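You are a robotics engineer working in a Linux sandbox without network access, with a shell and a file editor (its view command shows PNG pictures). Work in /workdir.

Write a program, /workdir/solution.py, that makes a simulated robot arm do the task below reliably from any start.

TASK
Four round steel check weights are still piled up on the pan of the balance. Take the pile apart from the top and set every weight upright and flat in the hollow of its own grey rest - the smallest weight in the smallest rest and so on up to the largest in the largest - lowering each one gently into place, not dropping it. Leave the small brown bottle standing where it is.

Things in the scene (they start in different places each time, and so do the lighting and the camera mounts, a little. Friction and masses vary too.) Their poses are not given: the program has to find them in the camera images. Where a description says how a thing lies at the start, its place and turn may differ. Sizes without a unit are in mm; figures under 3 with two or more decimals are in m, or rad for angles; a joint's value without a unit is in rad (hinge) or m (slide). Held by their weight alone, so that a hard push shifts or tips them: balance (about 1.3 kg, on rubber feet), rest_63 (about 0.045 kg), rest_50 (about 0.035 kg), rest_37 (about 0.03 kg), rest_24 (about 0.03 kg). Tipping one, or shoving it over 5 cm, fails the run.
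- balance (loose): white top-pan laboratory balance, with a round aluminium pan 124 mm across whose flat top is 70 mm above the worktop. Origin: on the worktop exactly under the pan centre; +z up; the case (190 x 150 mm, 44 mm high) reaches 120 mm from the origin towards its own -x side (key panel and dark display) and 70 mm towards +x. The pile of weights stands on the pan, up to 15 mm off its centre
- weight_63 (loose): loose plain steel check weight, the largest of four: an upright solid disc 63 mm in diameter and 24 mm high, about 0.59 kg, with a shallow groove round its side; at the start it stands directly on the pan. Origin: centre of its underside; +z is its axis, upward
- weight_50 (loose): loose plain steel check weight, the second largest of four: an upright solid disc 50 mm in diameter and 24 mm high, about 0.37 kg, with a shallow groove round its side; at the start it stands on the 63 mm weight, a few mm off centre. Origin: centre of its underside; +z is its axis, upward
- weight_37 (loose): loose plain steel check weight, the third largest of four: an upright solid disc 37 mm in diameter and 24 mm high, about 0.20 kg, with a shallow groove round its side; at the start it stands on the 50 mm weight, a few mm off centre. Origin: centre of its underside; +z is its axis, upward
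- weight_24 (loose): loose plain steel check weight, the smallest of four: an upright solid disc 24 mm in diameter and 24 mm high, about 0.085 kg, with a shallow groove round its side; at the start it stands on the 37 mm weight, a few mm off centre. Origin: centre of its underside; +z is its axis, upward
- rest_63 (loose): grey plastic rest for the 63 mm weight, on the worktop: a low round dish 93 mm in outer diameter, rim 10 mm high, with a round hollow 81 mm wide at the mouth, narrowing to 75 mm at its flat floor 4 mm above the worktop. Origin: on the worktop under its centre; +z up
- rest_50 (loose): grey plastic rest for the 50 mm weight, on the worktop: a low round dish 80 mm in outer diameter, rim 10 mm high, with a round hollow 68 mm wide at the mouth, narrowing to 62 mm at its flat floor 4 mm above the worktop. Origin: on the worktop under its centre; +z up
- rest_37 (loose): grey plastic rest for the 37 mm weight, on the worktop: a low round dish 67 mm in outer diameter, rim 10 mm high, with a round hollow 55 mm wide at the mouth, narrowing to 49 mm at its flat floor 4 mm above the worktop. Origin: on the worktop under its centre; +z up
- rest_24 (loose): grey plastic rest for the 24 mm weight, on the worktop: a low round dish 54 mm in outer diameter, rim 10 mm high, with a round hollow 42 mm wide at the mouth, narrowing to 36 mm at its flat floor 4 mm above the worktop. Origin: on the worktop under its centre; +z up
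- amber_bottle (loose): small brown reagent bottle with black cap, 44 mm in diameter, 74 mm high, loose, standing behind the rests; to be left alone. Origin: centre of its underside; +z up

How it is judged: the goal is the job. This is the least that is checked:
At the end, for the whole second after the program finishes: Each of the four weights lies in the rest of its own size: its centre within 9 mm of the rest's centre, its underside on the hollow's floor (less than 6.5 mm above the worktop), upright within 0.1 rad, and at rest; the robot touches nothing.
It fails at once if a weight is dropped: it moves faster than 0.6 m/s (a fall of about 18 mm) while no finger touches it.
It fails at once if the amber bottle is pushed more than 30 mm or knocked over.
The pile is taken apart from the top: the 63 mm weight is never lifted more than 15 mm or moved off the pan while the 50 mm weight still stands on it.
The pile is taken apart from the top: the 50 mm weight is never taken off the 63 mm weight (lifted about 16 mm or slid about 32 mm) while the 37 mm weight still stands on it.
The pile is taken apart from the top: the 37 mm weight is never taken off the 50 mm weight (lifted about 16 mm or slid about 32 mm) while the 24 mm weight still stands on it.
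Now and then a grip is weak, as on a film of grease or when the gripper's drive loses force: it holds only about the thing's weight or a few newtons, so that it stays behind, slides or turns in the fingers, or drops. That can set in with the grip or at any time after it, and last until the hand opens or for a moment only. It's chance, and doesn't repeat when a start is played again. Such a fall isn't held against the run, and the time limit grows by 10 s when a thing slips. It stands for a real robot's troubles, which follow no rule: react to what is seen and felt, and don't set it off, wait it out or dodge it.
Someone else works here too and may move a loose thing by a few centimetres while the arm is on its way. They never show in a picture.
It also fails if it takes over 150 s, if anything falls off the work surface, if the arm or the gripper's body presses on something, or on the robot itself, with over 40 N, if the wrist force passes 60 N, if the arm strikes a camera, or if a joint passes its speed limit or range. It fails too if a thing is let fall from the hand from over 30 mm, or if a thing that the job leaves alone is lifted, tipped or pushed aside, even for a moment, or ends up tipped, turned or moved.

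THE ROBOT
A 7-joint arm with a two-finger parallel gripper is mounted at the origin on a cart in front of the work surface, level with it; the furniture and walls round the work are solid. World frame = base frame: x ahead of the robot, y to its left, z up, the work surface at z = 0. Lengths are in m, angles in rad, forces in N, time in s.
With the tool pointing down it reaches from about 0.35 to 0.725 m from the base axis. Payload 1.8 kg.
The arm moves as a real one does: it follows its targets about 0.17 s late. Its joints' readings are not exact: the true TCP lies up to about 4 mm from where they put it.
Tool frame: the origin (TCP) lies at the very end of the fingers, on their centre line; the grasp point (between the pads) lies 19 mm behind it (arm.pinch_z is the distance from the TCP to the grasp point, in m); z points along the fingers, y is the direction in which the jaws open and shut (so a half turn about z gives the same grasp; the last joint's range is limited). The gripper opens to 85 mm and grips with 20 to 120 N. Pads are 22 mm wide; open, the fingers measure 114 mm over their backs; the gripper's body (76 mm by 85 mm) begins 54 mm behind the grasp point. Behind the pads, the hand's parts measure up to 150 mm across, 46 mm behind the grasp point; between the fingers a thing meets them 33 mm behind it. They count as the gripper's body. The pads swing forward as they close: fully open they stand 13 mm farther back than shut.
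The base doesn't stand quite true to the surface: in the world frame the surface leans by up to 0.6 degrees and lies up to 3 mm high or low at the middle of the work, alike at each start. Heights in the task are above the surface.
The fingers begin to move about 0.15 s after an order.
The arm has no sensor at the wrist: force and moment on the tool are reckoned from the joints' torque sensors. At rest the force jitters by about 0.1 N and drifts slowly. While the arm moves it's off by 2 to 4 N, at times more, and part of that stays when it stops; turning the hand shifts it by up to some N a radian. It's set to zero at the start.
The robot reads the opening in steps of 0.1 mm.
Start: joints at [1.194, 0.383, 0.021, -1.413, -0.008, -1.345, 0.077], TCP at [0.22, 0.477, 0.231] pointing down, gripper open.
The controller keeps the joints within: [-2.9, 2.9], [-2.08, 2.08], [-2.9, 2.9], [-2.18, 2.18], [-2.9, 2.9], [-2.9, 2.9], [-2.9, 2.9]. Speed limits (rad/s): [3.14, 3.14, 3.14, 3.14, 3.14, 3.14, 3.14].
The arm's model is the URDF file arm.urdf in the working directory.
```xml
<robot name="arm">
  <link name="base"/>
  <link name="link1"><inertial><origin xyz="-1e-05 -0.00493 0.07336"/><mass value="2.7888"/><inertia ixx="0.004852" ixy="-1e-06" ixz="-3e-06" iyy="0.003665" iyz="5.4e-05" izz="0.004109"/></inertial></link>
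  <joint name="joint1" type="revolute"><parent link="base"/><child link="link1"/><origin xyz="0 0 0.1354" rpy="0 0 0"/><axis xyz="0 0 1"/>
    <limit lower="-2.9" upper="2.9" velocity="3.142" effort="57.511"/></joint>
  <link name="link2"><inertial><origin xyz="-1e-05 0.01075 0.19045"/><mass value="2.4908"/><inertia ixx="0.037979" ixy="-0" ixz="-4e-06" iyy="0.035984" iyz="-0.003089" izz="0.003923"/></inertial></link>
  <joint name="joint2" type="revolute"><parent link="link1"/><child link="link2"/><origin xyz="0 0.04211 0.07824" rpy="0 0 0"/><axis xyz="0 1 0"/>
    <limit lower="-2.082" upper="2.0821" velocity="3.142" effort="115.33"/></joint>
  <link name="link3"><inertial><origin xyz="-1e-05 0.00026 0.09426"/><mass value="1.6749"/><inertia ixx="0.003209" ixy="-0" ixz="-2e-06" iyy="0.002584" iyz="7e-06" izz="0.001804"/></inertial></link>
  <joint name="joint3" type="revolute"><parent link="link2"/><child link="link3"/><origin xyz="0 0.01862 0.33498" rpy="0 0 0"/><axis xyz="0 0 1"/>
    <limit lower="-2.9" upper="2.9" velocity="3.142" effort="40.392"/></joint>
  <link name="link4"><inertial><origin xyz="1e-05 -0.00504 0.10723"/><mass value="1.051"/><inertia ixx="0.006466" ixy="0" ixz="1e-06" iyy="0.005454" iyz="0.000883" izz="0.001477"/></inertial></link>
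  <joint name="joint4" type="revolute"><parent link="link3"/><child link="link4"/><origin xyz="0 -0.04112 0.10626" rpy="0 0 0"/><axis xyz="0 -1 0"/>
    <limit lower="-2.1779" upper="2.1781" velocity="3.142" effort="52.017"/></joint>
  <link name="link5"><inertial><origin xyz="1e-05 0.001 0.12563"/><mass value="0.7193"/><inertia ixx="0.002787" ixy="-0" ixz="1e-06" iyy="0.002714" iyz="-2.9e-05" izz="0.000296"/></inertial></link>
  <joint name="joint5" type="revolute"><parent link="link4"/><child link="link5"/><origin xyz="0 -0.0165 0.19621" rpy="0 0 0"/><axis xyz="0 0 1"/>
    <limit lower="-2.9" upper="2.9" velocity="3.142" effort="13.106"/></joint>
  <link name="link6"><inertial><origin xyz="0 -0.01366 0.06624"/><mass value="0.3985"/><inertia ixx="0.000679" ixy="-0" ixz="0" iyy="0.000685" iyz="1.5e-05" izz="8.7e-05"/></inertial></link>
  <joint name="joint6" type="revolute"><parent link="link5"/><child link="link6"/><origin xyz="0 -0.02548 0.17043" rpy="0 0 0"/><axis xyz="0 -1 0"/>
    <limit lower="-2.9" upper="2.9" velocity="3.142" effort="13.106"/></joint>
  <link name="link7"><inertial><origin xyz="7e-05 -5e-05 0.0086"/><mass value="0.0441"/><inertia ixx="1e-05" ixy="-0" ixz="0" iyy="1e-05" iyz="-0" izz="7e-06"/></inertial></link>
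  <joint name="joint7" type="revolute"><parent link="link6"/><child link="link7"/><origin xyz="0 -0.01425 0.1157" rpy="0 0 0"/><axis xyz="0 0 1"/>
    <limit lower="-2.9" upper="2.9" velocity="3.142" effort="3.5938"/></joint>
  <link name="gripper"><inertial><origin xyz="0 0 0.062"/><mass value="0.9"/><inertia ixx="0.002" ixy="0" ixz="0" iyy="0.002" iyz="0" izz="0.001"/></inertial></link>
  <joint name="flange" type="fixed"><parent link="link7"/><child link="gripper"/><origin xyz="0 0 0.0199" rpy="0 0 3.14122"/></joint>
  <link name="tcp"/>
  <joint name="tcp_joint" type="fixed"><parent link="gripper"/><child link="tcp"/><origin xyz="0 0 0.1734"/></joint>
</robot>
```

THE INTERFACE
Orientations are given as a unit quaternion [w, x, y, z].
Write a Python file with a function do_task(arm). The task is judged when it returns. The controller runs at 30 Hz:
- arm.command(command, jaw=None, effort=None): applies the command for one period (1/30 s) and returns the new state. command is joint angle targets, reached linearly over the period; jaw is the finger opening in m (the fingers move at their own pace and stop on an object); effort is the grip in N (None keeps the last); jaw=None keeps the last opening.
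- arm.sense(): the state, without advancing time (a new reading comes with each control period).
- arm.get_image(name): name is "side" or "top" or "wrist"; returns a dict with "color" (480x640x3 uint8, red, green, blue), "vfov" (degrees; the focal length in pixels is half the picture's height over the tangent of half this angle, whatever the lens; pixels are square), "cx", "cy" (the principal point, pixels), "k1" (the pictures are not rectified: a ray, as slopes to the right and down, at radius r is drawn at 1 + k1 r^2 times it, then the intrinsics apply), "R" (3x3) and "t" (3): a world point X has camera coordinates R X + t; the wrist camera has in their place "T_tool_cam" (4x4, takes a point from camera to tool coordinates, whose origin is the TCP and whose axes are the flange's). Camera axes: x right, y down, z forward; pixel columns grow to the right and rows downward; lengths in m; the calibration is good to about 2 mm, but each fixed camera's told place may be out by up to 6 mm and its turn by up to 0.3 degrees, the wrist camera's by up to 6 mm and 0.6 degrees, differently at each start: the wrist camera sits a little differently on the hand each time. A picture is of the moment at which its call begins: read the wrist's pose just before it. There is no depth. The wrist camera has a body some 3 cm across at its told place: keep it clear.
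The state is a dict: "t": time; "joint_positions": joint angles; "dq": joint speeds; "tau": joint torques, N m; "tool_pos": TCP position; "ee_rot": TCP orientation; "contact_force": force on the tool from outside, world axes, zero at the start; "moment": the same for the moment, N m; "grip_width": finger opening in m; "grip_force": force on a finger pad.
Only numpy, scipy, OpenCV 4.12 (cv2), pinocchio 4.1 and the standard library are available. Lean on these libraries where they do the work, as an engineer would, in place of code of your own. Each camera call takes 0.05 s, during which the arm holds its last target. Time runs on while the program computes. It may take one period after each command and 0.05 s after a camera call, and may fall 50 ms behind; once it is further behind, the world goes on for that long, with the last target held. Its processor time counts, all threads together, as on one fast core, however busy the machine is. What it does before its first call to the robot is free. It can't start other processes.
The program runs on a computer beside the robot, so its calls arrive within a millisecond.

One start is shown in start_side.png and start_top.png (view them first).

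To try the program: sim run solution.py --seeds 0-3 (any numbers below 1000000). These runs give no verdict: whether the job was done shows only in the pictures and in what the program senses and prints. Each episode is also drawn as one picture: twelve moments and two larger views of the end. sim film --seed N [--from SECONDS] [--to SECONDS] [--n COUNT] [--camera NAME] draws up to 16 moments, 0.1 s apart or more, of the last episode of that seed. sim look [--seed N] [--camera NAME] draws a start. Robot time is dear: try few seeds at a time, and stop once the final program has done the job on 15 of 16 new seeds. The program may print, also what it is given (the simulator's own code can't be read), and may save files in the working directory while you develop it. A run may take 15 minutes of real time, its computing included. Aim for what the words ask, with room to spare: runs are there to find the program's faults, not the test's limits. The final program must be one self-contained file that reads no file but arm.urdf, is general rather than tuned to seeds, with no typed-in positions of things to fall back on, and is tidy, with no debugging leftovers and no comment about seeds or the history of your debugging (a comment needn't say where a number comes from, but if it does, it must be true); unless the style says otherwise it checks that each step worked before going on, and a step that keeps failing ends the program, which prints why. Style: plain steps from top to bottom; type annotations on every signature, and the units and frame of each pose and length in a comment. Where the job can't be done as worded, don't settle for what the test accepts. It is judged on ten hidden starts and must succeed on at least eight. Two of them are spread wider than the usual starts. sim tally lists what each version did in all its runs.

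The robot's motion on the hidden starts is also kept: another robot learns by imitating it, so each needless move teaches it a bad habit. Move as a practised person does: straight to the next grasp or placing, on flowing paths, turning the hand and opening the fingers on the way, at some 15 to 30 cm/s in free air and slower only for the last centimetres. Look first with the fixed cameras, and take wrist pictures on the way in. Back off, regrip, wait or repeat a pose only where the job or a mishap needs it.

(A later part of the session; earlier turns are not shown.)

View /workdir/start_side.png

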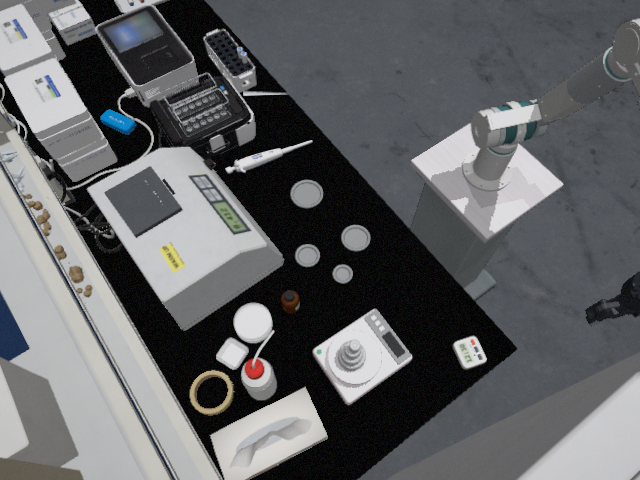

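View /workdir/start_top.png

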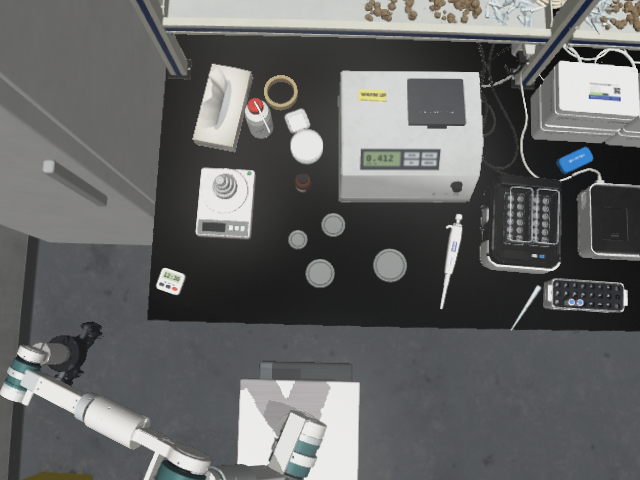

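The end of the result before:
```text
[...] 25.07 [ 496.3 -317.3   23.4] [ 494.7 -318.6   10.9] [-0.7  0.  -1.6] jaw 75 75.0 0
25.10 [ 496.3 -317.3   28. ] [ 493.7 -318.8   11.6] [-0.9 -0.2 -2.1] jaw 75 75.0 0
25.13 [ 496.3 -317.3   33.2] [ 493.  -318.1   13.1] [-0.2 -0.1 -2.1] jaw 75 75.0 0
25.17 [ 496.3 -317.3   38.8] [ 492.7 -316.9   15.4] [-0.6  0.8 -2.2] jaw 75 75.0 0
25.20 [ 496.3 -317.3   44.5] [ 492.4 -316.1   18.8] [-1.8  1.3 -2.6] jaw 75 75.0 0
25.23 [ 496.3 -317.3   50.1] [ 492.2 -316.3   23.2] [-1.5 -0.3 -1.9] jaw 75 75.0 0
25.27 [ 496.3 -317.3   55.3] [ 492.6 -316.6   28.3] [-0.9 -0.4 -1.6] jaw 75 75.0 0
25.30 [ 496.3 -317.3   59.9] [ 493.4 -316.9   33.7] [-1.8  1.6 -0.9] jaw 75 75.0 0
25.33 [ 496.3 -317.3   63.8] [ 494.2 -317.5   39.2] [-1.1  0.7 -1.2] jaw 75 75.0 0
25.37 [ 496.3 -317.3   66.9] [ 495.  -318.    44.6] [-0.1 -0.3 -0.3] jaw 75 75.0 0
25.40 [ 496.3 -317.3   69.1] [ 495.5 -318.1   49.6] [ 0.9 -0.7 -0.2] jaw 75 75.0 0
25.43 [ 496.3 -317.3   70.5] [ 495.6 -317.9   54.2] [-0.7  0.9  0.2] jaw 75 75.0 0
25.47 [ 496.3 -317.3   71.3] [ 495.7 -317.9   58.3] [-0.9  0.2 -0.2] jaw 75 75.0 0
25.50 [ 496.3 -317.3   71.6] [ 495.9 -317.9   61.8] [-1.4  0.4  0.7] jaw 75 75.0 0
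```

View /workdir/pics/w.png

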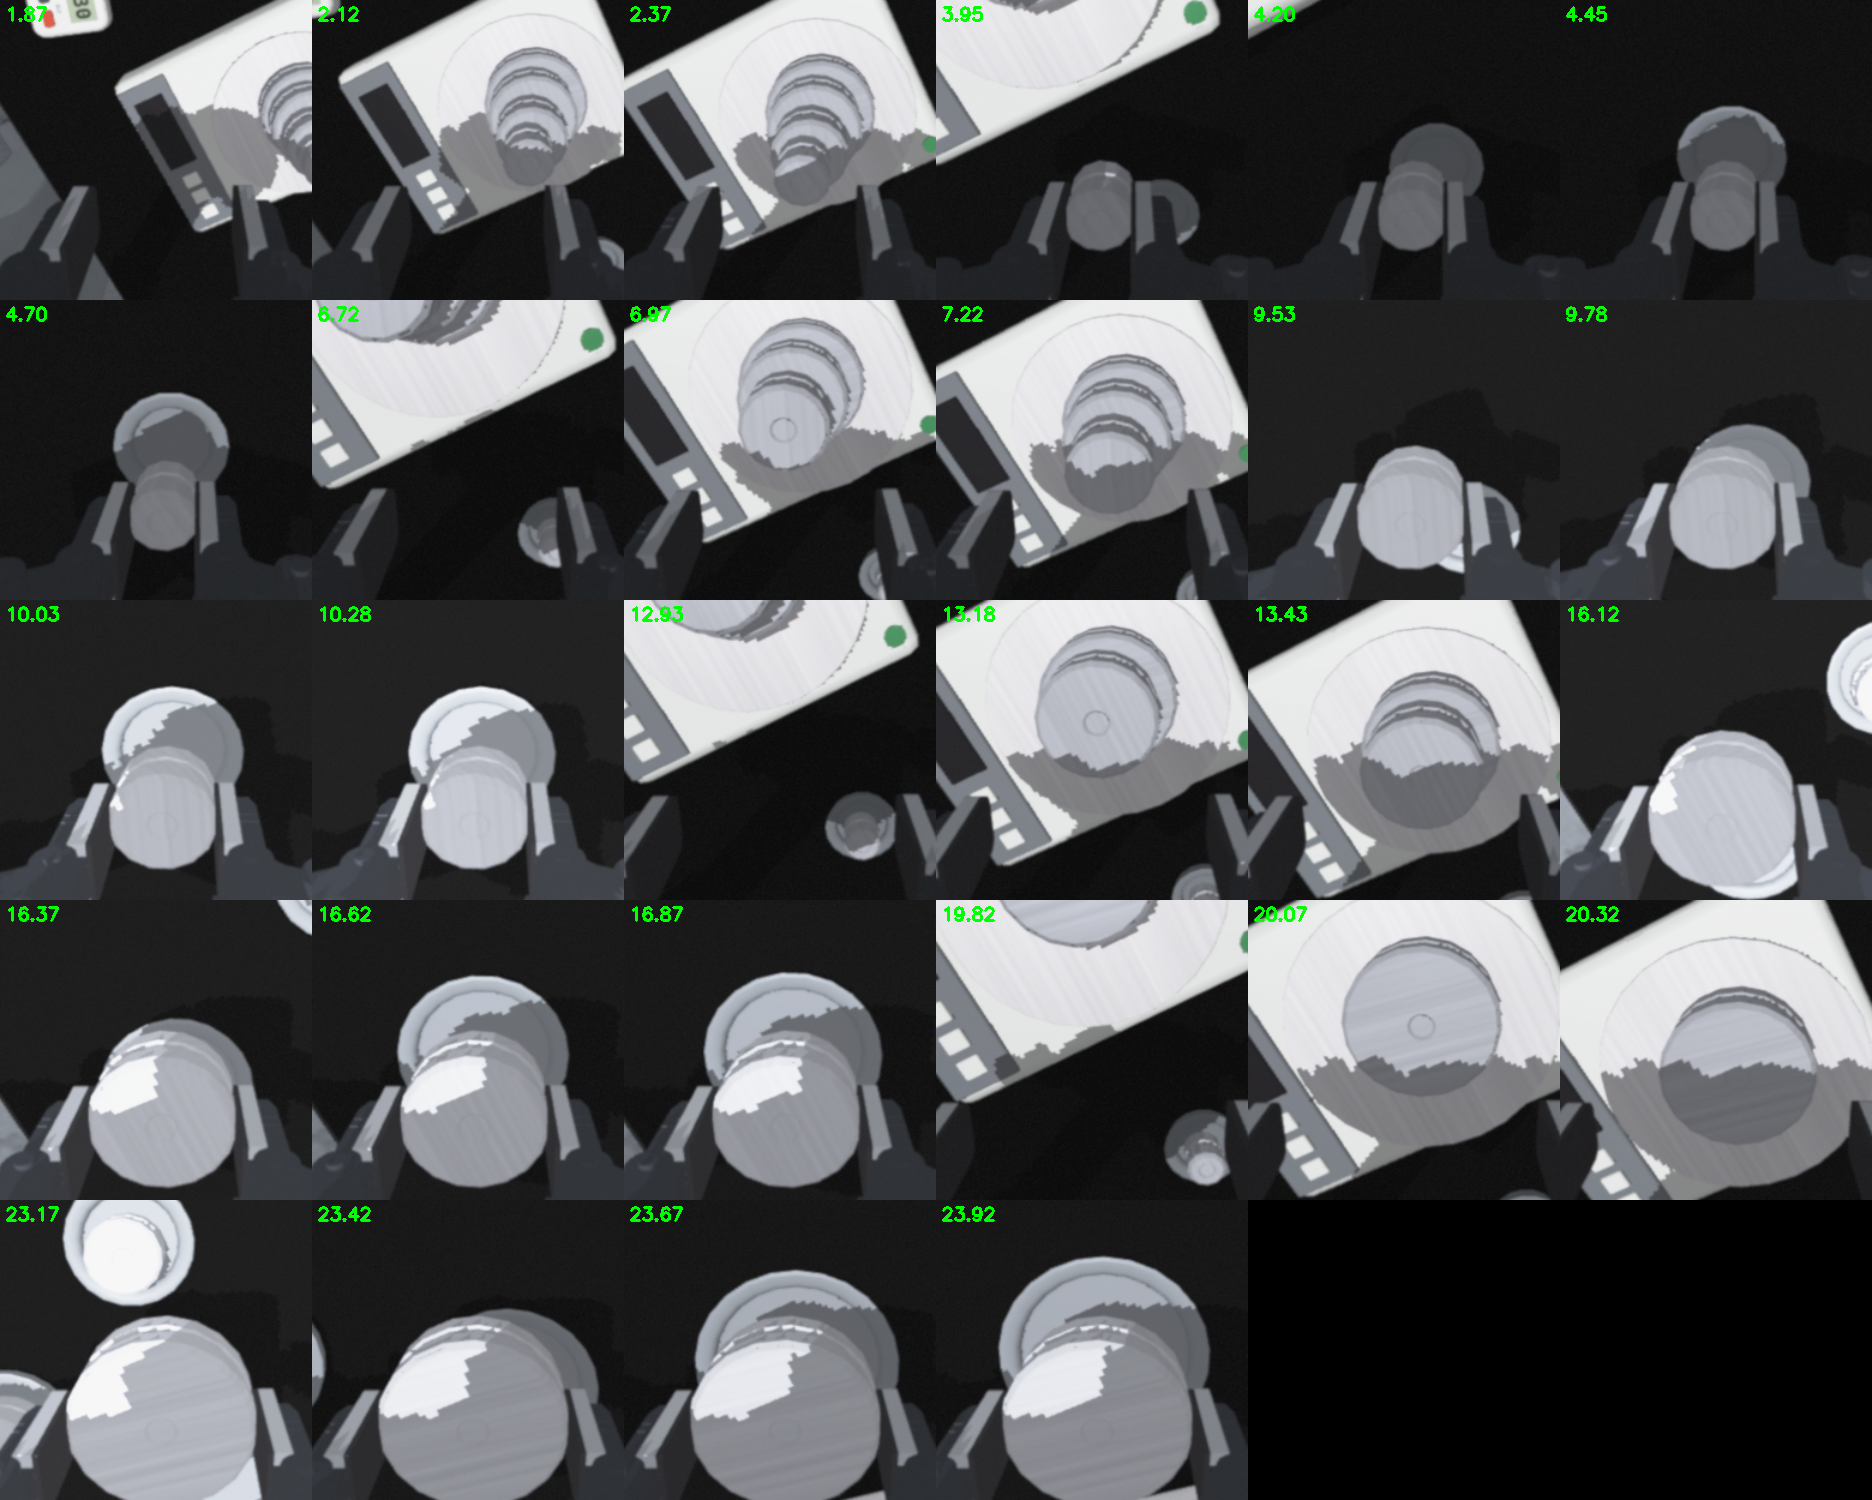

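```bash
cd /workdir; python3 - <<'E'
s=open('solution.py').read()
def rep(a,b):
    global s
    assert s.count(a)==1,a
    s=s.replace(a,b)
rep('GRIP = 50.0','GRIP = 40.0')
rep('0.28, 0.20, 0.014','0.26, 0.18, 0.014')
rep('arc(r, 0.001, near, 1.1, 22, "out"))','arc(r, 0.001, near, 1.1, 22, "either"))')
rep('''        aligned = slope.max(1) > 0.6 + 0.85 * np.linalg.norm(g, axis=-1)[np.arange(len(g)), slope.argmax(1)] - 0.15
        found = visible & (abs(miss) < 2.4) & aligned
''','''        strength = np.linalg.norm(g[np.arange(len(g)), slope.argmax(1)], axis=1)
        found = visible & (abs(miss) < 2.4) & (slope.max(1) > np.maximum(0.7, 0.8 * strength))
''')
rep('0.45 * len(miss)','0.35 * len(miss)')
rep('def height_map(scene: Scene, without: int) -> Array:\n    """Height map (m) of all things but one weight."""','def height_map(scene: Scene, without: Optional[int]) -> Array:\n    """Height map (m) of all things, or of all but one weight."""')
rep('BOTTLE_RADIUS + 0.004','BOTTLE_RADIUS + 0.006')
rep('''    def step(self) -> None:
        self.clock += PERIOD + min(self.arm.sense()["t"] - self.state["t"], 0.06)
        self.strokes = [s for s in self.strokes if s.start + s.duration > self.clock]
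        pose = self.goal - self.left()
''','''    def step(self, lead: float = 0.0) -> None:
        """Order the pose due at the end of this period, or `lead` (s) after that."""
        self.clock += PERIOD + min(self.arm.sense()["t"] - self.state["t"], 0.06)
        self.strokes = [s for s in self.strokes if s.start + s.duration > self.clock]
        pose = self.goal - self.left(lead)
''')
rep('''    def left(self) -> Array:
        """The change of pose still to be ordered."""
        return sum((s.change * (1 - progress(self.clock - s.start,''','''    def left(self, lead: float = 0.0) -> Array:
        """The change of pose still to be ordered, `lead` (s) from now."""
        return sum((s.change * (1 - progress(self.clock + lead - s.start,''')
rep('''        left = self.left()
        self.clock += PERIOD
        coast = (left - self.left()) / PERIOD * duration / 2
        self.clock -= PERIOD
        self.goal = self.goal - left + coast
''','''        coast = (self.left() - self.left(PERIOD)) / PERIOD * duration / 2
        self.goal = self.goal - self.left() + coast
''')
rep('''        self.state = self.arm.sense()
        view = View(''','''        self.step(lead=0.025)  # half the camera's pause, so that the pause hardly jolts the arm
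        view = View(''')
rep('parts = [grid([-x, 0, x], [-y, 0, y], [z])','parts = [grid([-x, 0, x], [-y, y], [z])')
rep('(0.038, 0.043, -0.073)]','(0.038, 0.043, -0.073), (0.038, 0.0, -0.073)]')
s=s[:s.index('def travel(')]+'''def travel(hand: Hand, heights: Array, points: Array, goal: Array, lift: float) -> None:
    """Start one arc to the pose `goal`: up by at least `lift` (m), across over the things, down."""
    start = hand.goal
    across = (goal - start) * [1, 1, 0, 1, 1]
    duration = max(length(across[:2]) / SPEED, length(across[3:]) / TURN_SPEED) + RAMP + 0.05
    times = np.arange(0, duration, PERIOD)
    done = progress(times, duration, RAMP)

    # The lowest allowed height (m) along the way; the ends are left and entered vertically.
    sweep = length(across[:2]) + 0.06 * length(across[3:])  # m, of the hand's outer parts
    floor = lowest_heights(heights, 0.016, points, start + done[:, None] * across) + 0.014
    floor[done * sweep < 0.02] = np.maximum(floor[done * sweep < 0.02], start[2] + lift)
    floor[np.minimum(done, 1 - done) * sweep < 0.003] = -1.0
    top = max(floor.max(), start[2] + lift, goal[2])
    top += 0.005 * (top > start[2])

    # Set off sideways, and then downwards, as early as that allows.
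    rise, fall = top - start[2], top - goal[2]
    rise_time = rise / LIFT_SPEED + RAMP
    for delay in np.arange(0, rise_time + 0.05, 0.05):
        z = start[2] + rise * progress(times + delay, rise_time, RAMP)
        if (z >= floor).all():
            break
    for wait in np.arange(max(rise_time - delay - 0.15, 0.0), max(duration, rise_time) + 0.05, 0.05):
        fall_time = max(fall / LIFT_SPEED + RAMP, duration - wait + 0.1)
        if (z - fall * progress(times - wait, fall_time, RAMP) >= floor).all():
            break
    hand.add(UP * rise, rise_time)
    hand.add(across, duration, delay)
    if fall > 0:
        hand.add(-UP * fall, fall_time, delay + wait)


# ---------------------------------------------------------------- the steps of the job


def grasp_point(k: int, weight: Array) -> Array:
    """TCP position (m, world) for holding weight k with its origin at `weight` (m, world)."""
    return weight + UP * (TIP_HEIGHT - pad_setback(2 * RADII[k]))


def hide_disc(view: View, origin: Array, radius: float, height: float) -> None:
    """Mask an upright disc (m) that stands at `origin` (m, world)."""
    ring = arc(radius, 0.0, 0.0, np.pi, 25, "in").points + origin
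    view.hide(np.vstack([ring, ring + UP * height]))


def holds(hand: Hand, k: int) -> bool:
    return abs(hand.state["grip_width"] - 2 * RADII[k] + 0.001) < 0.005


def approach(hand: Hand, head_for: Callable[[Array], None], aim: Callable[[View], Optional[Array]],
             each_step: Callable[[], None]) -> bool:
    """Steer the running arc by wrist pictures and flow on into the last HOVER of the way down.

    `aim` gives the TCP position (m, world) at which to end, or None if the picture does not tell;
    `head_for` plans an arc to above such a position. Returns whether the aim was found, with the
    end of the descent still running.
    """
    last_look = last_fix = -1.0
    descending, looks_in_vain, deadline = False, 0, hand.clock + 12.0
    while not descending or hand.state["tool_pos"][2] - hand.goal[2] > 0.022:
        near = length(hand.goal[:2] - hand.state["tool_pos"][:2]) < 0.06
        if near and hand.clock - last_look > 0.26:
            target, last_look = aim(hand.look()), hand.clock
            if target is None:
                looks_in_vain += not hand.strokes
            else:
                last_fix, shift = hand.clock, target + UP * (0.0 if descending else HOVER) - hand.goal[:3]
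                if descending and length(shift[:2]) > 0.005:
                    hand.brake(0.12)
                    descending = False
                    head_for(target)
                elif length(shift[:2]) > 0.015:
                    head_for(target)
                else:
                    hand.add(shift, 0.3 + length(shift) / 0.1)
        hand.step()
        each_step()
        left = hand.left()
        arrived = length(left[:2]) < 0.005 and abs(left[2]) < 0.015 and abs(left[3]) < 0.1
        if arrived and not descending and hand.clock - last_fix < 0.4:
            hand.add(-UP * HOVER, 0.7)
            descending = True
        if looks_in_vain > 1 or hand.clock > deadline:
            return False
    return True


def note_weight(scene: Scene, k: int, position: Array) -> None:
    """Note that weight k was seen at `position` (m, world); if on the pile, so is all under it."""
    if abs(position[2] - PAN_TOP - HEIGHT * (3 - k)) < HEIGHT / 2:
        shift = position - scene.weights[k]
        for lower in range(k + 1, 4):
            scene.weights[lower] = scene.weights[lower] + shift
        if length(position[:2] - scene.balance[:2]) > 0.035:
            scene.balance = scene.balance + shift * [1, 1, 0]
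    scene.weights[k] = position


def pick(hand: Hand, scene: Scene, k: int) -> None:
    """Go to weight k and grip it."""
    jaw = min(2 * RADII[k] + 0.026, JAW_MAX)
    points, start_height = hand_points(jaw), hand.goal[2]
    next_stop = grasp_point(k, scene.rests[k] + UP * REST_FLOOR)

    def head_for(target: Array) -> None:
        yaw = choose_yaw(height_map(scene, k), points, hand.goal[3], [target, next_stop])
        travel(hand, height_map(scene, None), points, np.r_[target + UP * HOVER, yaw, 0.0], 0.0)

    def aim(view: View) -> Optional[Array]:
        fit = locate(view, weight_outline, k, scene.weights[k], 0.06, 0.0012)
        LOG('weight', k, fit, view)
        if fit.quality < 0.55:
            return None
        note_weight(scene, k, fit.position)
        return grasp_point(k, fit.position)

    def set_jaw_on_the_way() -> None:
        if hand.state["tool_pos"][2] > min(start_height + 0.02, scene.weights[k][2] + HEIGHT + 0.01):
            hand.jaw = jaw

    head_for(grasp_point(k, scene.weights[k]))
    if not approach(hand, head_for, aim, set_jaw_on_the_way):
        raise Mishap(f"weight {k + 1} is not where it was")
    free_force = hand.state["contact_force"][2]
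    while hand.left()[2] < -0.001 or hand.state["tool_pos"][2] - hand.goal[2] > 0.006:
        hand.step()
        if hand.state["contact_force"][2] - free_force > 10.0:
            hand.halt()
            raise Mishap(f"the fingers struck something beside weight {k + 1}")
    hand.jaw, end = 0.0, hand.clock + 1.0
    if bottle_seen(hand, scene):
        pass
    while hand.state["grip_force"] < 0.5 * GRIP and hand.clock < end:
        hand.step()
    if not holds(hand, k):
        raise Mishap(f"the fingers missed weight {k + 1}")


def bottle_seen(hand, scene):
    bottle = find_bottle([fixed_view(hand.arm, "top")])
    if bottle is not None:
        if scene.bottle is None or length(bottle - scene.bottle) > 0.012: LOG('bottle', 0, Fit(bottle-scene.bottle, 0), None)


def carry(hand: Hand, scene: Scene, k: int) -> Array:
    """Carry weight k to just over the floor of its rest. Returns its origin in the hand (m, tool)."""
    radius = RADII[k]
    points = hand_points(2 * radius + RELEASE, radius)
    held = np.array([0.0, 0.0, TIP_HEIGHT - pad_setback(2 * radius)])  # m, tool frame

    def over_rest() -> Array:
        return scene.rests[k] + UP * (REST_FLOOR + 0.004) - tool_axes(hand.goal[3], 0.0) @ held

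    def head_for(target: Array, lift: float = 0.0) -> None:
        heights = height_map(scene, k)
        yaw = choose_yaw(heights, points, hand.goal[3], [target])
        travel(hand, heights, points, np.r_[target + UP * HOVER, yaw, 0.0], lift)

    def see_rest(view: View, span: float) -> bool:
        weight = locate(view, weight_outline, k, hand.to_world(held), 0.008, 0.003)
        LOG('held', k, Fit((weight.position - hand.state["tool_pos"]) @ hand.frame()[:3, :3], weight.quality), view)
        if weight.quality > 0.5:
            held[:] = (weight.position - hand.state["tool_pos"]) @ hand.frame()[:3, :3]
        hide_disc(view, hand.to_world(held), radius + 0.0015, HEIGHT)
        for other in set(range(4)) - {k}:
            hide_disc(view, scene.rests[other], RADII[other] + REST_MARGIN + 0.005, REST_RIM)
        rest = locate(view, rest_outline, k, scene.rests[k], span, 0.0012)
        LOG('rest', k, rest, view)
        if rest.quality > 0.65:
            scene.rests[k] = rest.position
        return rest.quality > 0.65

    def aim(view: View) -> Optional[Array]:
        return over_rest() if see_rest(view, 0.06) else None

    def check_grip() -> None:
        if not holds(hand, k):
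            raise Mishap(f"weight {k + 1} slipped from the fingers")

    head_for(over_rest(), lift=0.018)
    for _ in range(TRIES):
        if approach(hand, head_for, aim, check_grip):
            return held
        hand.add(UP * (0.15 - hand.goal[2]), 1.0)  # from higher up the weight hides less
        hand.finish()
        see_rest(hand.look(), 0.12)
        head_for(over_rest())
    raise GiveUp(f"rest {k + 1} is not to be found")


def set_down(hand: Hand, scene: Scene, k: int) -> None:
    """Lower weight k until it touches, let go and check that it stands in its rest."""
    forces = [hand.state["contact_force"][2]]
    creep_left = True
    while forces[-1] - np.median(forces[-10:]) < 3.5:
        if creep_left and hand.left()[2] > -0.003:
            hand.add(-UP * 0.013, 0.013 / CREEP + 0.15, ramp=0.15)
            creep_left = False
        if not holds(hand, k) or not hand.strokes:
            break
        hand.step()
        forces.append(hand.state["contact_force"][2])
    LOG('touch', k, Fit(hand.state["tool_pos"] - grasp_point(k, scene.rests[k] + UP * REST_FLOOR), forces[-1]), None)
    hand.halt()
    release(hand, k)

    view = hand.look()
    weight = locate(view, weight_outline, k, scene.rests[k] + UP * REST_FLOOR, 0.012, 0.002)
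    hide_disc(view, weight.position, RADII[k] + 0.0015, HEIGHT)
    rest = locate(view, rest_outline, k, scene.rests[k], 0.012, 0.001)
    LOG('placed', k, Fit(weight.position - rest.position, weight.quality), view)
    LOG('placedrest', k, Fit(rest.position - scene.rests[k], rest.quality), view)
    scene.weights[k] = weight.position


def release(hand: Hand, k: int) -> None:
    hand.jaw, end = 2 * RADII[k] + RELEASE, hand.clock + 1.0
    while hand.state["grip_width"] < 2 * RADII[k] + 0.004 and hand.clock < end:
        hand.step()


def scan(view: View, scene: Scene, k: int) -> Fit:
    """The best match for weight k standing on anything in a wrist picture."""
    support = height_map(scene, k)
    for placed in range(k):
        hide_disc(view, scene.rests[placed], RADII[placed] + REST_MARGIN + 0.002, REST_RIM)
    levels = [0.0, REST_FLOOR, CASE_TOP, PAN_TOP] + [w[2] + HEIGHT for w in scene.weights[k + 1:]]
    best, tile = Fit(scene.weights[k], 0.0), 20  # cells
    for z in levels:
        here = (abs(support - z) < 0.001) & within_reach(0.0) & (view.from_above(view.free, z + HEIGHT) > 0)
        for corner in np.unique(np.argwhere(here) // tile, axis=0):
            middle = cell_position((corner + 0.5) * tile) + UP * z
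            fit = locate(view, weight_outline, k, middle, 0.55 * tile * CELL)
            cell = np.clip(to_cells(fit.position[:2]), 2, np.array(MAP_SHAPE) - 3)
            if fit.quality > best.quality and here[cell[0] - 2:cell[0] + 3, cell[1] - 2:cell[1] + 3].any():
                best = fit
    return best


def search(hand: Hand, scene: Scene, k: int) -> None:
    """Find weight k after a mishap: from where the hand is, or else from higher up."""
    hand.brake(0.3)
    spot = hand.goal[:2]
    hand.jaw = min(2 * RADII[k] + 0.026, JAW_MAX)
    hand.wait(0.6)
    for vantage in (None, spot, scene.balance[:2], np.mean(scene.rests, 0)[:2]):
        if vantage is not None:
            travel(hand, height_map(scene, k), hand_points(hand.jaw), np.r_[vantage, 0.22, hand.goal[3], 0.0], 0.03)
            hand.finish()
        fit = scan(hand.look(), scene, k)
        LOG('scan', k, fit, None)
        if fit.quality > 0.6:
            scene.weights[k] = fit.position
            return
    raise GiveUp(f"weight {k + 1} is not to be found")


def LOG(*a): pass


def do_task(arm: Any) -> None:
    model = pin.buildModelFromUrdf("arm.urdf")
    try:
        mount = calibrate_wrist_camera(arm)
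        scene = survey(arm)
        hand = Hand(arm, model, mount)
        for k in range(4):
            for _ in range(TRIES):
                try:
                    pick(hand, scene, k)
                    carry(hand, scene, k)
                    set_down(hand, scene, k)
                    break
                except Mishap as mishap:
                    print(f"At {hand.state['t']:.1f} s {mishap}.")
                    search(hand, scene, k)
            else:
                raise GiveUp(f"weight {k + 1} is not in its rest after {TRIES} tries")
        hand.add(UP * 0.05, 0.7)
        hand.finish()
        print("All four weights stand in their rests.")
    except GiveUp as reason:
        print(f"Stopped: {reason}.")
'''
rep('''    def step(self, lead''','''    def halt(self) -> None:
        """Stop at once, at the height where the hand is."""
        self.brake(PERIOD)
        self.add(UP * (self.state["tool_pos"][2] - self.goal[2]), 2 * PERIOD)

    def step(self, lead''')
rep('''    """A step did not work; the message says why."""
''','''    """A step did not work, but it can be tried again."""


class GiveUp(Exception):
    """The job cannot go on; the message says why."""
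''')
s=s.replace('raise Mishap("the','raise GiveUp("the').replace('raise Mishap("not all','raise GiveUp("not all')
rep('TRIES = 4','RAMP = 0.45  # s, for speeding up and for slowing down\nTRIES = 4')
rep('ramp: float = 0.45','ramp: float = RAMP')
rep('HOVER = 0.035','RELEASE = 0.016  # m, by which the fingers open to let go\nHOVER = 0.035')
rep('''    time = np.clip(time, 0, duration)
''','''    time, ramp = np.clip(time, 0, duration), min(ramp, duration / 2)
''')
rep('duration, min(ramp, duration / 2)))','duration, ramp))')
open('solution.py','w').write(s)
E
./go.sh 1 1; ./go.sh 0 10 11 5; python3 tr.py 1 2.2 3.4
```

```text
seed 1: ran (31.63 s, 0.2 s of it while the program computed)
  peaks (forces smoothed over 0.04 s; joint_speed as a share of its limit): {'wrist_N': 8.18, 'joint_speed': 0.4}
  printed:
      2.68 weight 0 [669.6 187.8 141.5] 0.86 tcp [634. 217. 193.]
      3.00 weight 0 [669.3 187.3 140.9] 0.89 tcp [668. 192. 188.]
      3.32 weight 0 [669.3 187.2 140.7] 0.92 tcp [670. 188. 176.]
      6.45 held 0 [-0.2 -0.4 12. ] 0.93 tcp [ 554. -274.  112.]
      6.45 rest 0 [ 5.368e+02 -3.288e+02 -1.000e-01] 0.95 tcp [ 554. -274.  112.]
      6.77 held 0 [-0.9 -0.5 13.4] 0.92 tcp [ 540. -322.   65.]
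      6.77 rest 0 [ 536.9 -327.    -0. ] 0.77 tcp [ 540. -322.   65.]
      7.08 held 0 [-1.1 -0.5 13.8] 0.95 tcp [ 538. -328.   46.]
      7.08 rest 0 [ 537.  -326.9    0. ] 0.82 tcp [ 538. -328.   46.]
      7.83 touch 0 [1.  0.7 2.2] 4.65 tcp [ 538. -326.   17.]
      8.07 placed 0 [0.6 0.3 3.7] 0.88 tcp [ 539. -326.   16.]
      8.07 placedrest 0 [-0.5 -0.1  0.2] 0.90 tcp [ 539. -326.   16.]
     10.58 weight 1 [670.8 184.9 116.3] 0.38 tcp [656. 138. 173.]
     10.90 weight 1 [671.2 185.6 116.5] 0.88 tcp [667. 188. 166.]
     11.22 weight 1 [671.1 185.6 116.4] 0.90 tcp [670. 185. 161.]
     13.62 held 1 [ 0.3 -0.4 11. ] 0.94 tcp [548.   2.  81.]
     13.62 rest 1 [530.8 -57.    0. ] 0.24 tcp [548.   2.  81.]
     13.93 held 1 [-0.4 -0.6 12.6] 0.90 tcp [522. -33.  57.]
     13.93 rest 1 [ 5.191e+02 -4.240e+01  4.000e-01] 0.79 tcp [522. -33.  57.]
     14.25 held 1 [-0.8 -0.7 13.3] 0.90 tcp [520. -37.  55.]
     14.25 rest 1 [519.1 -42.1   0.8] 0.79 tcp [520. -37.  55.]
     14.57 held 1 [-0.9 -0.7 13.5] 0.95 tcp [521. -42.  45.]
     14.57 rest 1 [519.2 -41.8   1.4] 0.85 tcp [521. -42.  45.]
     15.62 touch 1 [ 1.1  0.4 -1.9] 3.45 tcp [520. -41.  13.]
     15.85 placed 1 [1.7 1.6 2.6] 0.83 tcp [521. -41.  13.]
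     15.85 placedrest 1 [-0.1 -0.   0.4] 0.93 tcp [521. -41.  13.]
     17.13 weight 2 [670.7 183.5  92.4] 0.58 tcp [643. 145. 139.]
     17.45 weight 2 [671.3 183.4  92.7] 0.91 tcp [667. 187. 135.]
     21.35 held 2 [ 0.2 -0.2  9.3] 0.86 tcp [ 580. -128.  160.]
     21.35 rest 2 [ 565.9 -184.2   -0.9] 0.99 tcp [ 580. -128.  160.]
     21.67 held 2 [-0.1 -0.3  9.8] 0.85 tcp [ 569. -167.  114.]
     21.67 rest 2 [ 566.7 -183.9   -1.3] 0.92 tcp [ 569. -167.  114.]
     21.98 held 2 [-0.4 -0.3 10.7] 0.86 tcp [ 567. -184.   64.]
     21.98 rest 2 [ 567.1 -183.8   -1.2] 0.75 tcp [ 567. -184.   64.]
     22.90 touch 2 [-0.3  0.   3.2] 2.78 tcp [ 567. -184.   14.]
     23.13 placed 2 [-0.8  0.4  4.5] 0.82 tcp [ 567. -183.   13.]
     23.13 placedrest 2 [0.8 0.  0.2] 0.59 tcp [ 567. -183.   13.]
     25.32 weight 3 [673.7 185.9  68.6] 0.90 tcp [660. 141. 134.]
     25.63 weight 3 [674.1 185.8  68.8] 0.85 tcp [671. 183. 113.]
     27.87 held 3 [ 0.2 -0.2  6.5] 0.81 tcp [509. 119.  67.]
     27.87 rest 3 [464.3  92.5  -1.4] 0.81 tcp [509. 119.  67.]
     28.18 held 3 [-0.5 -0.2  7.8] 0.85 tcp [466.  99.  52.]
     28.18 rest 3 [465.6  94.6  -1.3] 0.74 tcp [466.  99.  52.]
     28.50 held 3 [-0.6 -0.3  8.8] 0.84 tcp [466.  94.  38.]
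     28.50 rest 3 [465.7  94.6  -1. ] 0.64 tcp [466.  94.  38.]
     29.28 touch 3 [-0.4 -0.6  0.2] -2.03 tcp [465.  94.   8.]
     29.52 placed 3 [-0.5 -1.3  3.1] 0.83 tcp [466.  94.   8.]
     29.52 placedrest 3 [0.2 0.4 0.3] 0.61 tcp [466.  94.   8.]
    All four weights stand in their rests.
seed 1 drawn, picture: /workdir/pics/film_18_1.png
seed 10: ran (39.03 s, 1.37 s of it while the program computed)
  peaks (forces smoothed over 0.04 s; joint_speed as a share of its limit): {'wrist_N': 7.79, 'joint_speed': 0.2}
  printed:
      8.03 touch 0 [1.7 1.8 1.8] 5.44 tcp [ 456. -280.   17.]
      8.30 placed 0 [1.3 1.2 3.3] 0.85 tcp [ 456. -280.   17.]
      8.30 placedrest 0 [-0.2 -0.1  0.1] 0.98 tcp [ 456. -280.   17.]
    At 12.6 s weight 2 slipped from the fingers.
     13.23 scan 1 [568.2 282.6 114.4] 0.84 tcp [567. 215. 144.]
     19.75 touch 1 [ 1.3  0.9 -0.5] 1.77 tcp [ 520. -176.   14.]
     19.98 placed 1 [1.5 1.4 3.3] 0.83 tcp [ 521. -176.   14.]
     19.98 placedrest 1 [-0.2 -0.1  0.3] 0.83 tcp [ 521. -176.   14.]
    At 23.8 s weight 3 slipped from the fingers.
     24.42 scan 2 [570.5 280.1  90.8] 0.87 tcp [592. 223. 122.]
     30.12 touch 2 [ 0.7 -0.3 -1.6] 0.38 tcp [649.  10.  12.]
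     30.35 placed 2 [1.5 0.6 2.6] 0.78 tcp [649.  10.  12.]
     30.35 placedrest 2 [-0.2 -0.   0.5] 0.84 tcp [649.  10.  12.]
     36.68 touch 3 [ 0.7 -0.1 -2.7] 1.36 tcp [459. -55.   9.]
     36.92 placed 3 [1.5 0.6 1.6] 0.79 tcp [459. -55.   9.]
     36.92 placedrest 3 [-0.1 -0.1  0.6] 0.84 tcp [459. -55.   9.]
    All four weights stand in their rests.
seed 10 drawn, picture: /workdir/pics/film_19_10.png
seed 11: ran (27.24 s, 0.24 s of it while the program computed)
  peaks (forces smoothed over 0.04 s; joint_speed as a share of its limit): {'wrist_N': 7.89, 'joint_speed': 0.23}
  printed:
      3.38 bottle 0 [-12.  -4.   0.] 0.00 tcp [464. 130. 157.]
      6.51 touch 0 [0.3 0.5 1. ] 4.65 tcp [591.  22.  16.]
      6.78 placed 0 [1.  0.  3.3] 0.86 tcp [591.  21.  16.]
      6.78 placedrest 0 [-0.6  0.3  0.2] 0.95 tcp [591.  21.  16.]
      9.14 bottle 0 [-12.  -4.   0.] 0.00 tcp [462. 130. 130.]
     12.78 touch 1 [ 0.6  0.3 -0. ] 2.87 tcp [ 481. -204.   14.]
     13.01 placed 1 [1.6 1.1 4.1] 0.76 tcp [ 481. -204.   14.]
     13.01 placedrest 1 [-0.7 -0.5  0.3] 0.77 tcp [ 481. -204.   14.]
     15.61 bottle 0 [-12.  -4.   0.] 0.00 tcp [465. 129. 103.]
     18.81 touch 2 [ 0.4 -0.3 -1.9] 1.10 tcp [548. -81.  11.]
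     19.04 placed 2 [2.3 0.5 3.3] 0.87 tcp [549. -81.  10.]
     19.04 placedrest 2 [-1.2 -0.2  0.4] 0.73 tcp [549. -81.  10.]
     21.27 bottle 0 [-12.  -4.   0.] 0.00 tcp [465. 132.  76.]
    Traceback (most recent call last):
      File "/workdir/dev.py", line 834, in do_task
        try: _main(_A)
             ~~~~~^^^^
      File "/workdir/dev.py", line 802, in do_task
        carry(hand, scene, k)
        ~~~~~^^^^^^^^^^^^^^^^
      File "/workdir/dev.py", line 717, in carry
        see_rest(hand.look(), 0.12)
        ~~~~~~~~^^^^^^^^^^^^^^^^^^^
      File "/workdir/dev.py", line 698, in see_rest
        rest = locate(view, rest_outline, k, scene.rests[k], span, 0.0012)
      File "/workdir/dev.py", line 221, in locate
        rough = best_position(view, seen_at(guess), grid(offsets, offsets, [0]) + np.float32(guess))
      File "/workdir/dev.py", line 184, in best_position
        g = sample(gradient, view.project(positions[:, None] + np.float32(outline.points[::stride])))
      File "/workdir/dev.py", line 109, in sample
        return cv2.remap(image, np.float32(pixels), None, cv2.INTER_LINEAR)
               ~~~~~~~~~^^^^^^^^^^^^^^^^^^^^^^^^^^^^^^^^^^^^^^^^^^^^^^^^^^^
    cv2.error: OpenCV(4.12.0) /io/opencv/modules/imgproc/src/imgwarp.cpp:1713: error: (-215:Assertion failed) dst.cols < SHRT_MAX && dst.rows < SHRT_MAX && src.cols < SHRT_MAX && src.rows < SHRT_MAX in function 'remap'
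    
seed 11 drawn, picture: /workdir/pics/film_20_11.png
seed 5: ran (33.58 s, 1.13 s of it while the program computed)
  peaks (forces smoothed over 0.04 s; joint_speed as a share of its limit): {'wrist_N': 7.94, 'joint_speed': 0.31}
  printed:
    At 3.7 s weight 1 slipped from the fingers.
      4.38 scan 0 [641.4 208.8 141.5] 0.47 tcp [634. 211. 153.]
      6.08 scan 0 [627.8 195.9 141.4] 0.77 tcp [635. 211. 222.]
     11.88 touch 0 [-2.  -3.   3.4] 4.31 tcp [ 528. -239.   19.]
     12.15 placed 0 [-1.3 -1.6  3.1] 0.99 tcp [ 529. -239.   18.]
     12.15 placedrest 0 [-0.3 -0.1  0.3] 0.80 tcp [ 529. -239.   18.]
     18.85 touch 1 [ 0.6  0.3 -2.4] 4.32 tcp [502.  41.  12.]
     19.08 placed 1 [1.9 1.1 2.5] 0.91 tcp [503.  41.  12.]
     19.08 placedrest 1 [-0.4 -0.   0.4] 0.88 tcp [503.  41.  12.]
     24.68 touch 2 [0.5 0.8 0.1] 1.46 tcp [626. -30.  12.]
     24.92 placed 2 [1.7 0.6 2.6] 0.88 tcp [627. -30.  12.]
     24.92 placedrest 2 [-0.9  0.   0.4] 0.70 tcp [627. -30.  12.]
    Traceback (most recent call last):
      File "/workdir/dev.py", line 834, in do_task
        try: _main(_A)
             ~~~~~^^^^
      File "/workdir/dev.py", line 802, in do_task
        carry(hand, scene, k)
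        ~~~~~^^^^^^^^^^^^^^^^
      File "/workdir/dev.py", line 717, in carry
        see_rest(hand.look(), 0.12)
        ~~~~~~~~^^^^^^^^^^^^^^^^^^^
      File "/workdir/dev.py", line 698, in see_rest
        rest = locate(view, rest_outline, k, scene.rests[k], span, 0.0012)
      File "/workdir/dev.py", line 221, in locate
        rough = best_position(view, seen_at(guess), grid(offsets, offsets, [0]) + np.float32(guess))
      File "/workdir/dev.py", line 184, in best_position
        g = sample(gradient, view.project(positions[:, None] + np.float32(outline.points[::stride])))
      File "/workdir/dev.py", line 109, in sample
        return cv2.remap(image, np.float32(pixels), None, cv2.INTER_LINEAR)
               ~~~~~~~~~^^^^^^^^^^^^^^^^^^^^^^^^^^^^^^^^^^^^^^^^^^^^^^^^^^^
    cv2.error: OpenCV(4.12.0) /io/opencv/modules/imgproc/src/imgwarp.cpp:1713: error: (-215:Assertion failed) dst.cols < SHRT_MAX && dst.rows < SHRT_MAX && src.cols < SHRT_MAX && src.rows < SHRT_MAX in function 'remap'
    
seed 5 drawn, picture: /workdir/pics/film_21_5.png
2.22 [569.9 258.9 199.5] [533.  278.8 202.7] [0.5 0.5 0.3] jaw 50 50.1 0
2.25 [577.1 254.5 198.8] [540.2 274.4 202. ] [0.8 2.4 0. ] jaw 50 50.1 0
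2.28 [584.3 250.1 198.1] [547.4 270.  201.4] [-1.1  1.4 -0.2] jaw 50 50.1 0
2.32 [591.5 245.6 197.4] [554.6 265.6 200.7] [-1.2  1.1 -0.3] jaw 50 50.1 0
2.35 [598.7 241.2 196.8] [561.8 261.2 200. ] [ 1.   1.4 -0.9] jaw 50 50.1 0
2.38 [605.9 236.7 196.1] [569.  256.8 199.4] [-0.3  2.4 -0.7] jaw 50 50.1 0
2.42 [613.1 232.3 195.4] [576.2 252.4 198.7] [-0.4  1.3  0.6] jaw 50 50.1 0
2.45 [620.3 227.9 194.8] [583.5 248.  198.1] [ 0.2  1.3 -0.7] jaw 50 50.1 0
2.48 [627.5 223.4 194.1] [590.7 243.6 197.4] [-0.5  1.  -0.1] jaw 50 50.1 0
2.52 [634.6 219.1 193.4] [597.9 239.2 196.7] [-0.4  1.  -0.1] jaw 50 50.1 0
2.55 [641.4 214.9 192.8] [605.1 234.8 196.1] [0.3 1.1 0.1] jaw 50 50.1 0
2.58 [647.7 211.  192.1] [612.4 230.4 195.4] [ 0.3  1.1 -0.5] jaw 50 50.1 0
2.62 [653.4 207.5 191.4] [619.6 226.  194.7] [ 0.9  1.2 -0.7] jaw 50 50.1 0
2.65 [658.3 204.4 190.8] [626.8 221.6 194. ] [0.1 0.6 0.3] jaw 50 50.1 0
2.68 [665.1 200.3 189.8] [633.9 217.4 193.3] [-0.2  0.4 -0.6] jaw 50 50.1 0
2.77 [669.2 197.2 189. ] [650.1 208.  191.4] [ 0.5  1.  -0.1] jaw 50 50.1 0
2.80 [670.4 195.5 188.6] [654.7 204.1 190.5] [ 0.4  1.3 -1.2] jaw 50 50.1 0
2.83 [670.8 193.9 188.3] [658.6 201.4 190. ] [ 0.1  1.  -0.3] jaw 50 50.1 0
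2.87 [670.8 192.4 188. ] [661.7 199.6 189.4] [0.4 0.6 0.4] jaw 50 50.1 0
2.90 [670.5 190.9 187.8] [664.1 197.9 188.8] [-0.6  1.3 -0.4] jaw 50 50.1 0
2.93 [670.1 189.6 187.4] [665.8 196.  188.3] [-0.7  0.9 -0.3] jaw 50 50.1 0
2.97 [669.8 188.7 186.9] [667.2 194.1 188. ] [-0.6  0.8  0.2] jaw 50 50.1 0
3.00 [669.6 187.9 185.1] [668.1 192.4 187.9] [-0.4  0.4 -0.2] jaw 50 50.1 0
3.08 [669.5 187.7 181.8] [668.8 189.9 187.9] [-0.6  1.2  0.7] jaw 50 50.1 0
3.12 [669.5 187.7 179.2] [669.3 189.1 187.9] [-0.1  1.4  0.7] jaw 50 50.1 0
3.15 [669.5 187.6 176.2] [669.9 188.6 187.4] [0.3 1.8 0.8] jaw 50 50.1 0
3.18 [669.4 187.5 172.9] [670.4 188.3 186. ] [0.1 1.  0.9] jaw 50 50.1 0
3.22 [669.4 187.4 169.4] [670.5 188.3 183.8] [0.5 1.  0.8] jaw 50 50.1 0
3.25 [669.3 187.3 166.1] [670.3 188.5 181.4] [ 1.1  1.  -0.4] jaw 50 50.1 0
3.28 [669.3 187.3 162.9] [670.1 188.5 178.9] [0.2 1.  0.6] jaw 50 50.1 0
3.32 [669.3 187.3 158.1] [670.  188.4 176. ] [-0.5  0.9  1. ] jaw 50 50.1 0
3.40 [669.3 187.3 154.6] [669.7 188.1 167.5] [-0.6  0.4  0.6] jaw 50 50.1 0
```

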